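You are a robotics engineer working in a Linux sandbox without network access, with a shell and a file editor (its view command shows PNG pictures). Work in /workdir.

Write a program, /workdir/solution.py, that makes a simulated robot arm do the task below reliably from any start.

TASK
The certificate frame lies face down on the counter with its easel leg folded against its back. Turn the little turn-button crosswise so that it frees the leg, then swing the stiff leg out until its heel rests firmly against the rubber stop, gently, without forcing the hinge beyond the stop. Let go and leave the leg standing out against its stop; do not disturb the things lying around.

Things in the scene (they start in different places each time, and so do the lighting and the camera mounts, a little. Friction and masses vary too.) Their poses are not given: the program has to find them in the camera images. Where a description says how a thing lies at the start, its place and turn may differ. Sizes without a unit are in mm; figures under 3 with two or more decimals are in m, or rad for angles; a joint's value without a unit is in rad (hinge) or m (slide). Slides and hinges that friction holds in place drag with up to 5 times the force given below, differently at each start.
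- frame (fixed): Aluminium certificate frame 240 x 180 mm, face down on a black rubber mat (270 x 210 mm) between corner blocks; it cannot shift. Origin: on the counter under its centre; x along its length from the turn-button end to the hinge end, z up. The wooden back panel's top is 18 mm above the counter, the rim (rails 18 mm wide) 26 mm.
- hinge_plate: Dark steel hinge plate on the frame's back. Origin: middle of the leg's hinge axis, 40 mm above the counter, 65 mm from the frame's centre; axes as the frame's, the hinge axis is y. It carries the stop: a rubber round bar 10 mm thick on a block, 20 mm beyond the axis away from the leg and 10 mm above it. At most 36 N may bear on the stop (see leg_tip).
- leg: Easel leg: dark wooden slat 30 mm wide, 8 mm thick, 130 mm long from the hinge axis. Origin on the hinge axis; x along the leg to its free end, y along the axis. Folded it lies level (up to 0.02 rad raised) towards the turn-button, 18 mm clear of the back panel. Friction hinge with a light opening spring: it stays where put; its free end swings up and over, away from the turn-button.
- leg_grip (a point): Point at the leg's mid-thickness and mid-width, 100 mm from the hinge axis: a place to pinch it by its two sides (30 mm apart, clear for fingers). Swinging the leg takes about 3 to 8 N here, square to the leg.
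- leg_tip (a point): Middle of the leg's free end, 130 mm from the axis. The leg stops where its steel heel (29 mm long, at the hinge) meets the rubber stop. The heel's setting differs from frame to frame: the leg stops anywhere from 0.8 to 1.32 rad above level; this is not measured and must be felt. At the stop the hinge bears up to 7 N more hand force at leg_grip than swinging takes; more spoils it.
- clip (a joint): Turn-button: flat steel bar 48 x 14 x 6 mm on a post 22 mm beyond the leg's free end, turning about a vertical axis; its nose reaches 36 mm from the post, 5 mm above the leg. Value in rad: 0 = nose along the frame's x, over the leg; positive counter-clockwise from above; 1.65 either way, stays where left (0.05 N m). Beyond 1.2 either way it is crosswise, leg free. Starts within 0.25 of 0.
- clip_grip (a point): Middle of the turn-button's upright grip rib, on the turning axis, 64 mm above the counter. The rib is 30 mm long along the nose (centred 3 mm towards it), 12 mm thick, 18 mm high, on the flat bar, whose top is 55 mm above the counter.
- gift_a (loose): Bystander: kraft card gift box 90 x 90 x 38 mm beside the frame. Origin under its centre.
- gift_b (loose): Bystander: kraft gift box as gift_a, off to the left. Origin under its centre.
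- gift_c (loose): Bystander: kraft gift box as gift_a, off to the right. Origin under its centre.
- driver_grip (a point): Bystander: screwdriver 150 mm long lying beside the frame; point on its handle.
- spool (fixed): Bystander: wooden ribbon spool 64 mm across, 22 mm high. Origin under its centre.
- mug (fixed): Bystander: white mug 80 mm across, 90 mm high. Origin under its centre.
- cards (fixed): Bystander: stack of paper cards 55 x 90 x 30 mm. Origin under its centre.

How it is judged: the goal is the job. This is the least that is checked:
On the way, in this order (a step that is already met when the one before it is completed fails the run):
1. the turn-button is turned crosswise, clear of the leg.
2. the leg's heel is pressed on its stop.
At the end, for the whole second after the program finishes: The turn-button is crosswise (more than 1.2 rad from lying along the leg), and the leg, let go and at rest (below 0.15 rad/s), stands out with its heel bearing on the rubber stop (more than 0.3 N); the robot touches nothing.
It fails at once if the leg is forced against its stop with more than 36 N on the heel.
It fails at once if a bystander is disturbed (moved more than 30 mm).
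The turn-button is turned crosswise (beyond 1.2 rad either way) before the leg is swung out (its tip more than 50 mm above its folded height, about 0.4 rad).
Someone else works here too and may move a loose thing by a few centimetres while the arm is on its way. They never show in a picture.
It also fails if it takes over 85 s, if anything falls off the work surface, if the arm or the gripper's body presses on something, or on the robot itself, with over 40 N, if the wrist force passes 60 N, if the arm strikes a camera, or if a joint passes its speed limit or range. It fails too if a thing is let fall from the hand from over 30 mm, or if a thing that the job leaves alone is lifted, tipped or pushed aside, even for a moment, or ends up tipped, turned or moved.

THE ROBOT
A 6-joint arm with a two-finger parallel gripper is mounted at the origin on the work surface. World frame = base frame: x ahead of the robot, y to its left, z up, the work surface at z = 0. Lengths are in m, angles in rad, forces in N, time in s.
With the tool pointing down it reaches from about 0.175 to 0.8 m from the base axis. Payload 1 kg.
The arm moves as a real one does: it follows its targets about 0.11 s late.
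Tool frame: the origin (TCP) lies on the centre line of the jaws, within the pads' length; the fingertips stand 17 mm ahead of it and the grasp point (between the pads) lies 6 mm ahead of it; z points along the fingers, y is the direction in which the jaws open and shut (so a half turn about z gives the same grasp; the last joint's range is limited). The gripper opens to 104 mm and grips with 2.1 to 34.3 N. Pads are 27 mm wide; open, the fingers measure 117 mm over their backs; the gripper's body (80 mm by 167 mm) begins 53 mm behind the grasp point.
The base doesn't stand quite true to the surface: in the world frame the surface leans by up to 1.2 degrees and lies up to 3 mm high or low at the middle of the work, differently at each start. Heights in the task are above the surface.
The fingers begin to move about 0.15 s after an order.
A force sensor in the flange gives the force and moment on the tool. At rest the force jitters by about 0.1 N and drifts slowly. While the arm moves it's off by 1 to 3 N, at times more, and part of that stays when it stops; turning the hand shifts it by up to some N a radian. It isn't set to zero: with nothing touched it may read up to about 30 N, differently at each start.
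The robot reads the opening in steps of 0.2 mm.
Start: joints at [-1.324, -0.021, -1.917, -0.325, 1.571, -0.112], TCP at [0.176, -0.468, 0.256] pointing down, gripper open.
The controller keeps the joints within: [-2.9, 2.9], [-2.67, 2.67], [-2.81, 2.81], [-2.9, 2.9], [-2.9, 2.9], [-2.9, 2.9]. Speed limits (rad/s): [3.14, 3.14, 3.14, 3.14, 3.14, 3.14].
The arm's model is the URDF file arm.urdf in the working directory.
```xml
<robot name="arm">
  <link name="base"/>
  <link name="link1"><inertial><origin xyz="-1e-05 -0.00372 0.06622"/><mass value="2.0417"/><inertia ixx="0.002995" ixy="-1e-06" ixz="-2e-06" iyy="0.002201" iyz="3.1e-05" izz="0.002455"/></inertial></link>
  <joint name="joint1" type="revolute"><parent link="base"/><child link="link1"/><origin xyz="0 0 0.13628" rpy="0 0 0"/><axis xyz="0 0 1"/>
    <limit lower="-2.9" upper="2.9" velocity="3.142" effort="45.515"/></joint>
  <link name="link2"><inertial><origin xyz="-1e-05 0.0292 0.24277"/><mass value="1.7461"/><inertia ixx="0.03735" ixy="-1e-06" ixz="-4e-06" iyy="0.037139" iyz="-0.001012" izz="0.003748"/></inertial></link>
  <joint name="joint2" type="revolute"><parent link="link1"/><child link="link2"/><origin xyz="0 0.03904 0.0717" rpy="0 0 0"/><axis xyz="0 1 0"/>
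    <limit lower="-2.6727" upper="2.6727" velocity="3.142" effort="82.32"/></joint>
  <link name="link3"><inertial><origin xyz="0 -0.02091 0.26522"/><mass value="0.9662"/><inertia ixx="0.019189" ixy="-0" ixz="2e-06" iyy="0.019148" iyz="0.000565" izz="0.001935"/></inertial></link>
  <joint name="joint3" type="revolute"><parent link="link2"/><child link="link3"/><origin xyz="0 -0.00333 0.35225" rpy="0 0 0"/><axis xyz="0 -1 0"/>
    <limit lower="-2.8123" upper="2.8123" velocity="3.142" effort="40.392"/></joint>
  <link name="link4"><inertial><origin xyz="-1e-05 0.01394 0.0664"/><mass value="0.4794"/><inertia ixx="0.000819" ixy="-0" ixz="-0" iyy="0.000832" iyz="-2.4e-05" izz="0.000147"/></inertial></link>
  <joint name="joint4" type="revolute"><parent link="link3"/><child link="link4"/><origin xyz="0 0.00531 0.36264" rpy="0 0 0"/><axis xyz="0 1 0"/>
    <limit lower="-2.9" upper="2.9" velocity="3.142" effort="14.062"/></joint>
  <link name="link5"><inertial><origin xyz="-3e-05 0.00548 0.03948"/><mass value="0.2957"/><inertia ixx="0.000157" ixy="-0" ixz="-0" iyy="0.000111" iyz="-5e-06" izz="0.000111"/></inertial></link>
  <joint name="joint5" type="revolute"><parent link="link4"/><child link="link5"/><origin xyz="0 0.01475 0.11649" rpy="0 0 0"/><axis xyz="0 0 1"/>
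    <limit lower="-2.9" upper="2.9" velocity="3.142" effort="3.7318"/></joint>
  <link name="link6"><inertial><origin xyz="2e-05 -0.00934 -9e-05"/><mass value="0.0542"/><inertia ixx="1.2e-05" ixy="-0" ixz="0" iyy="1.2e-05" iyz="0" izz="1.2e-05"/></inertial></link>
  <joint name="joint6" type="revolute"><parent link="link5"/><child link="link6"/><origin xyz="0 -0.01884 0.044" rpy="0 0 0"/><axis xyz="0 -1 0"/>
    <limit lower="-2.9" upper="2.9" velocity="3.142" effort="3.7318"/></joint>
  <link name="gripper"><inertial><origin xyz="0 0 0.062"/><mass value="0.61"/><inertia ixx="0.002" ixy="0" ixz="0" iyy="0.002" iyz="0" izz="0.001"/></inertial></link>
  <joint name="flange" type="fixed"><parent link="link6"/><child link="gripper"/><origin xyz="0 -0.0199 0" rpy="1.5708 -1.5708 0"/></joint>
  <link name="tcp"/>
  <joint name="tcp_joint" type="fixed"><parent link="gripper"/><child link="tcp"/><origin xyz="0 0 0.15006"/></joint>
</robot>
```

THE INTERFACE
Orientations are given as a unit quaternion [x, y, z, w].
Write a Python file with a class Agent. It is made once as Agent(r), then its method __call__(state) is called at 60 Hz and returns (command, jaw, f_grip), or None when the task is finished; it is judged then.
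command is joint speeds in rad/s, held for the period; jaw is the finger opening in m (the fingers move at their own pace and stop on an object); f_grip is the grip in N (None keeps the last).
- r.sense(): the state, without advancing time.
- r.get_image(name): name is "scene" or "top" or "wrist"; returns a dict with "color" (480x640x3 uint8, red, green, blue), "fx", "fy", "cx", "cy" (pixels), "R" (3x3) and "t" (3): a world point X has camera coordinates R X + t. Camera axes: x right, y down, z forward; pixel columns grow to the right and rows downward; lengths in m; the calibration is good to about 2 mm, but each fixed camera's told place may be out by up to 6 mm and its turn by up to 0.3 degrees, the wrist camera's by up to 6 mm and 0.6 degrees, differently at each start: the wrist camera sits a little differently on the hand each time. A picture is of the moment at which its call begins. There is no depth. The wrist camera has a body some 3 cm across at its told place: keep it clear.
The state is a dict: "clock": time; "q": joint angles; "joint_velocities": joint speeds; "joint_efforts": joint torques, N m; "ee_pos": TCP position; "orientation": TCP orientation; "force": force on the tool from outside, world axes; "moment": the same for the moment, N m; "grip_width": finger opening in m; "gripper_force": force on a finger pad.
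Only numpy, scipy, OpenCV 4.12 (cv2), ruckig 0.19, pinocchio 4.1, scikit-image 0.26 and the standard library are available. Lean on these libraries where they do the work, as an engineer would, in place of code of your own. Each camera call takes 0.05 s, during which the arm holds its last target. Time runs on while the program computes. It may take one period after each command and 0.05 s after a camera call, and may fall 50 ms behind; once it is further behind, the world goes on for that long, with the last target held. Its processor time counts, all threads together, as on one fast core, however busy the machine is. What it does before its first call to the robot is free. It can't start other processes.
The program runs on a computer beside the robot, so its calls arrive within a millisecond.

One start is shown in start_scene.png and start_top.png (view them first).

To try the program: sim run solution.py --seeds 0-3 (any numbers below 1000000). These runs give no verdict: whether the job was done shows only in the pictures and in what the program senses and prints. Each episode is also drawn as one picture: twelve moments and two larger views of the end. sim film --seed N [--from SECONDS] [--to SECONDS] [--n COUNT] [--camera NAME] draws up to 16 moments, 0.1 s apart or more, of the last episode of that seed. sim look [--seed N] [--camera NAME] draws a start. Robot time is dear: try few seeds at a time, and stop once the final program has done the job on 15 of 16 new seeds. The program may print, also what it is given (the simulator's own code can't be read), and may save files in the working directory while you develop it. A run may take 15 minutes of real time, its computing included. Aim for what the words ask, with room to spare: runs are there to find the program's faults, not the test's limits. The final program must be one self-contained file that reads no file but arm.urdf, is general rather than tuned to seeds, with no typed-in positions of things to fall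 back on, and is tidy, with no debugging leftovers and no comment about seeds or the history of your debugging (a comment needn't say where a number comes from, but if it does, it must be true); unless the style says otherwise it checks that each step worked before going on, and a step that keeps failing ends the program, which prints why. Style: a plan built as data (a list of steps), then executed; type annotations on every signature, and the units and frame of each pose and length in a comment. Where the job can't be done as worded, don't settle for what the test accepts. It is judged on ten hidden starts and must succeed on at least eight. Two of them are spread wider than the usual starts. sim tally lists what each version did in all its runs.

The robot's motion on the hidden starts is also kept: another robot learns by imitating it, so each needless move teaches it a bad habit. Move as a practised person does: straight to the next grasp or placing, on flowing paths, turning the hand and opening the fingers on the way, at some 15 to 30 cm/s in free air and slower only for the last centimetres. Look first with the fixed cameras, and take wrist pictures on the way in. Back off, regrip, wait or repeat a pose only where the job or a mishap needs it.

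```bash
cd /workdir; ls -la; sim --help; nproc
```

View /workdir/start_scene.png

View /workdir/start_top.png

```text
total 872
drwxr-xr-x  3 agent agent   4096 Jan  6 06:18 .
drwxr-xr-x 23 root  root    4096 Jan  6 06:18 ..
-rw-r--r--  1 agent agent   3043 Jan  1  1970 arm.urdf
drwxr-xr-x  2 agent agent   4096 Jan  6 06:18 pics
-rw-r--r--  1 agent agent 461294 Jan  1  1970 start_scene.png
-rw-r--r--  1 agent agent 412381 Jan  1  1970 start_top.png
usage: sim [-h] {run,look,film,tally} ...

positional arguments:
  {run,look,film,tally}

options:
  -h, --help            show this help message and exit
4
```

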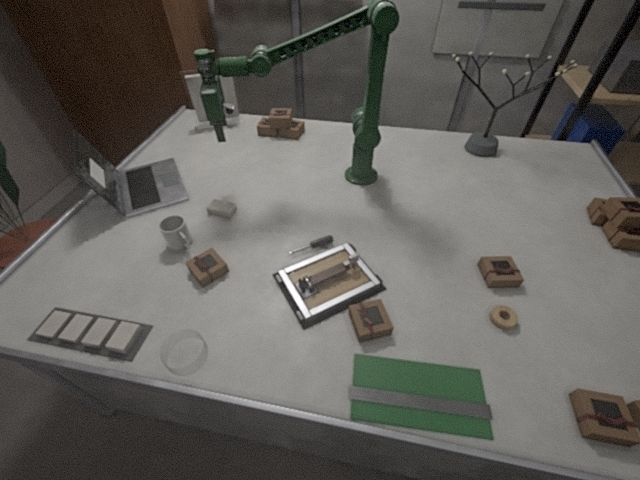

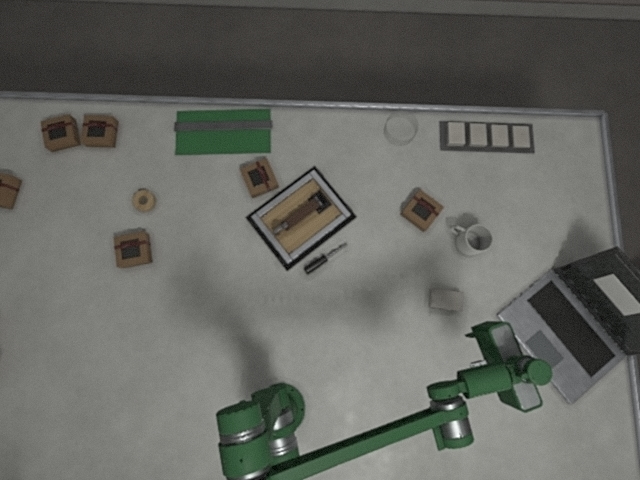

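```bash
cd /workdir; for c in run look film tally; do sim $c --help; done; cat arm.urdf | head -5; ls pics; python -c "import sys;print(sys.version)"; python -c "import matplotlib" 
```

```bash
cd /workdir; python -c "
import cv2
a=cv2.imread('start_top.png')[150:290,230:370];b=cv2.imread('start_scene.png')[215:355,260:400]
cv2.imwrite('z.png',cv2.resize(cv2.hconcat([a,b]),None,fx=5,fy=5,interpolation=cv2.INTER_CUBIC))"
```

View /workdir/z.png

```text
usage: sim run [-h] [--seeds SEEDS] [--film] program

positional arguments:
  program

options:
  -h, --help     show this help message and exit
  --seeds SEEDS
  --film
usage: sim look [-h] [--seed SEED] [--camera CAMERA]

options:
  -h, --help       show this help message and exit
  --seed SEED
  --camera CAMERA
usage: sim film [-h] [--seed SEED] [--from START] [--to STOP] [--n N]
                [--camera CAMERA]

options:
  -h, --help       show this help message and exit
  --seed SEED
  --from START
  --to STOP
  --n N
  --camera CAMERA
usage: sim tally [-h] [program]

positional arguments:
  program

options:
  -h, --help  show this help message and exit
<robot name="arm">
  <link name="base"/>
  <link name="link1"><inertial><origin xyz="-1e-05 -0.00372 0.06622"/><mass value="2.0417"/><inertia ixx="0.002995" ixy="-1e-06" ixz="-2e-06" iyy="0.002201" iyz="3.1e-05" izz="0.002455"/></inertial></link>
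  <joint name="joint1" type="revolute"><parent link="base"/><child link="link1"/><origin xyz="0 0 0.13628" rpy="0 0 0"/><axis xyz="0 0 1"/>
    <limit lower="-2.9" upper="2.9" velocity="3.142" effort="45.515"/></joint>
3.13.15 (main, Aug  5 2026, 12:25:43) [GCC 15.3.0]
Traceback (most recent call last):
  File "<string>", line 1, in <module>
    import matplotlib
ModuleNotFoundError: No module named 'matplotlib'
```

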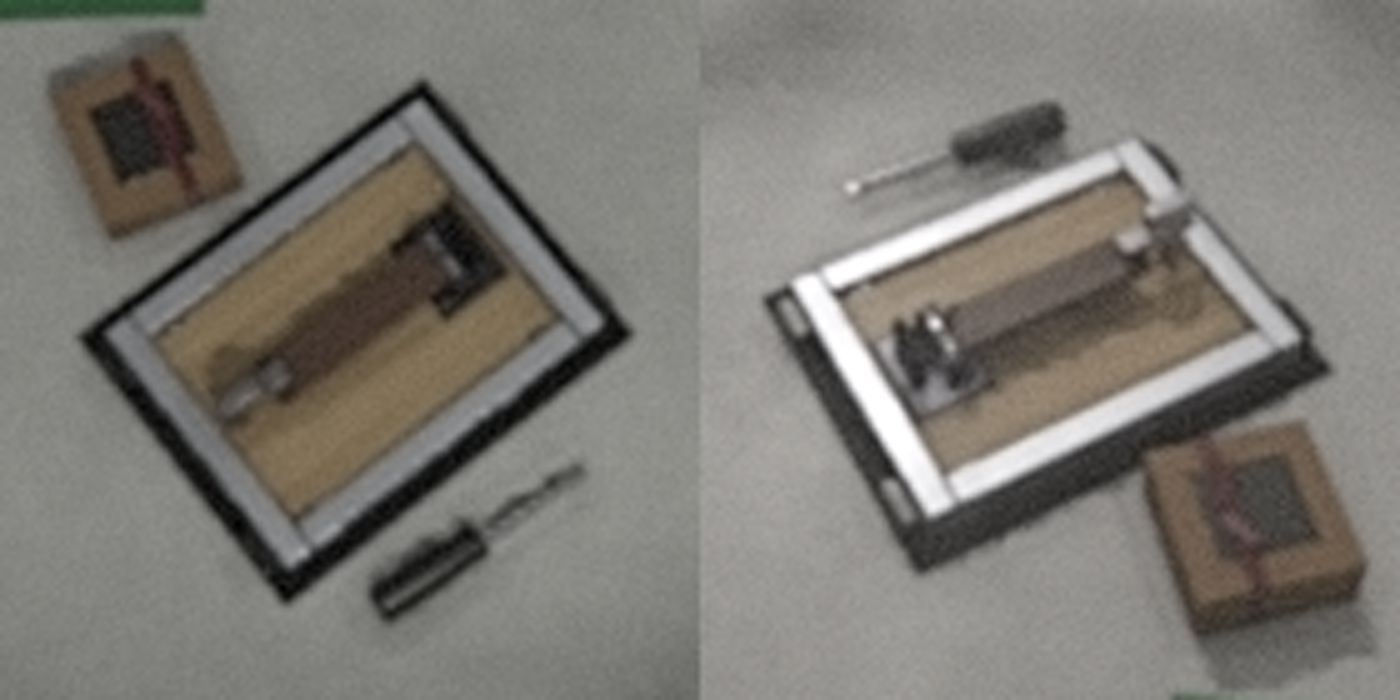

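```bash
cd /workdir; for s in 0 1 2 3 4 5 6 7 8 9 10 11; do sim look --seed $s --camera top; done; sim look --seed 0 --camera wrist; ls pics
```

```text
picture: /workdir/pics/look_1.png
picture: /workdir/pics/look_2.png
picture: /workdir/pics/look_3.png
picture: /workdir/pics/look_4.png
picture: /workdir/pics/look_5.png
picture: /workdir/pics/look_6.png
picture: /workdir/pics/look_7.png
picture: /workdir/pics/look_8.png
picture: /workdir/pics/look_9.png
picture: /workdir/pics/look_10.png
picture: /workdir/pics/look_11.png
picture: /workdir/pics/look_12.png
picture: /workdir/pics/look_13.png
look_1.png
look_10.png
look_11.png
look_12.png
look_13.png
look_2.png
look_3.png
look_4.png
look_5.png
look_6.png
look_7.png
look_8.png
look_9.png
```

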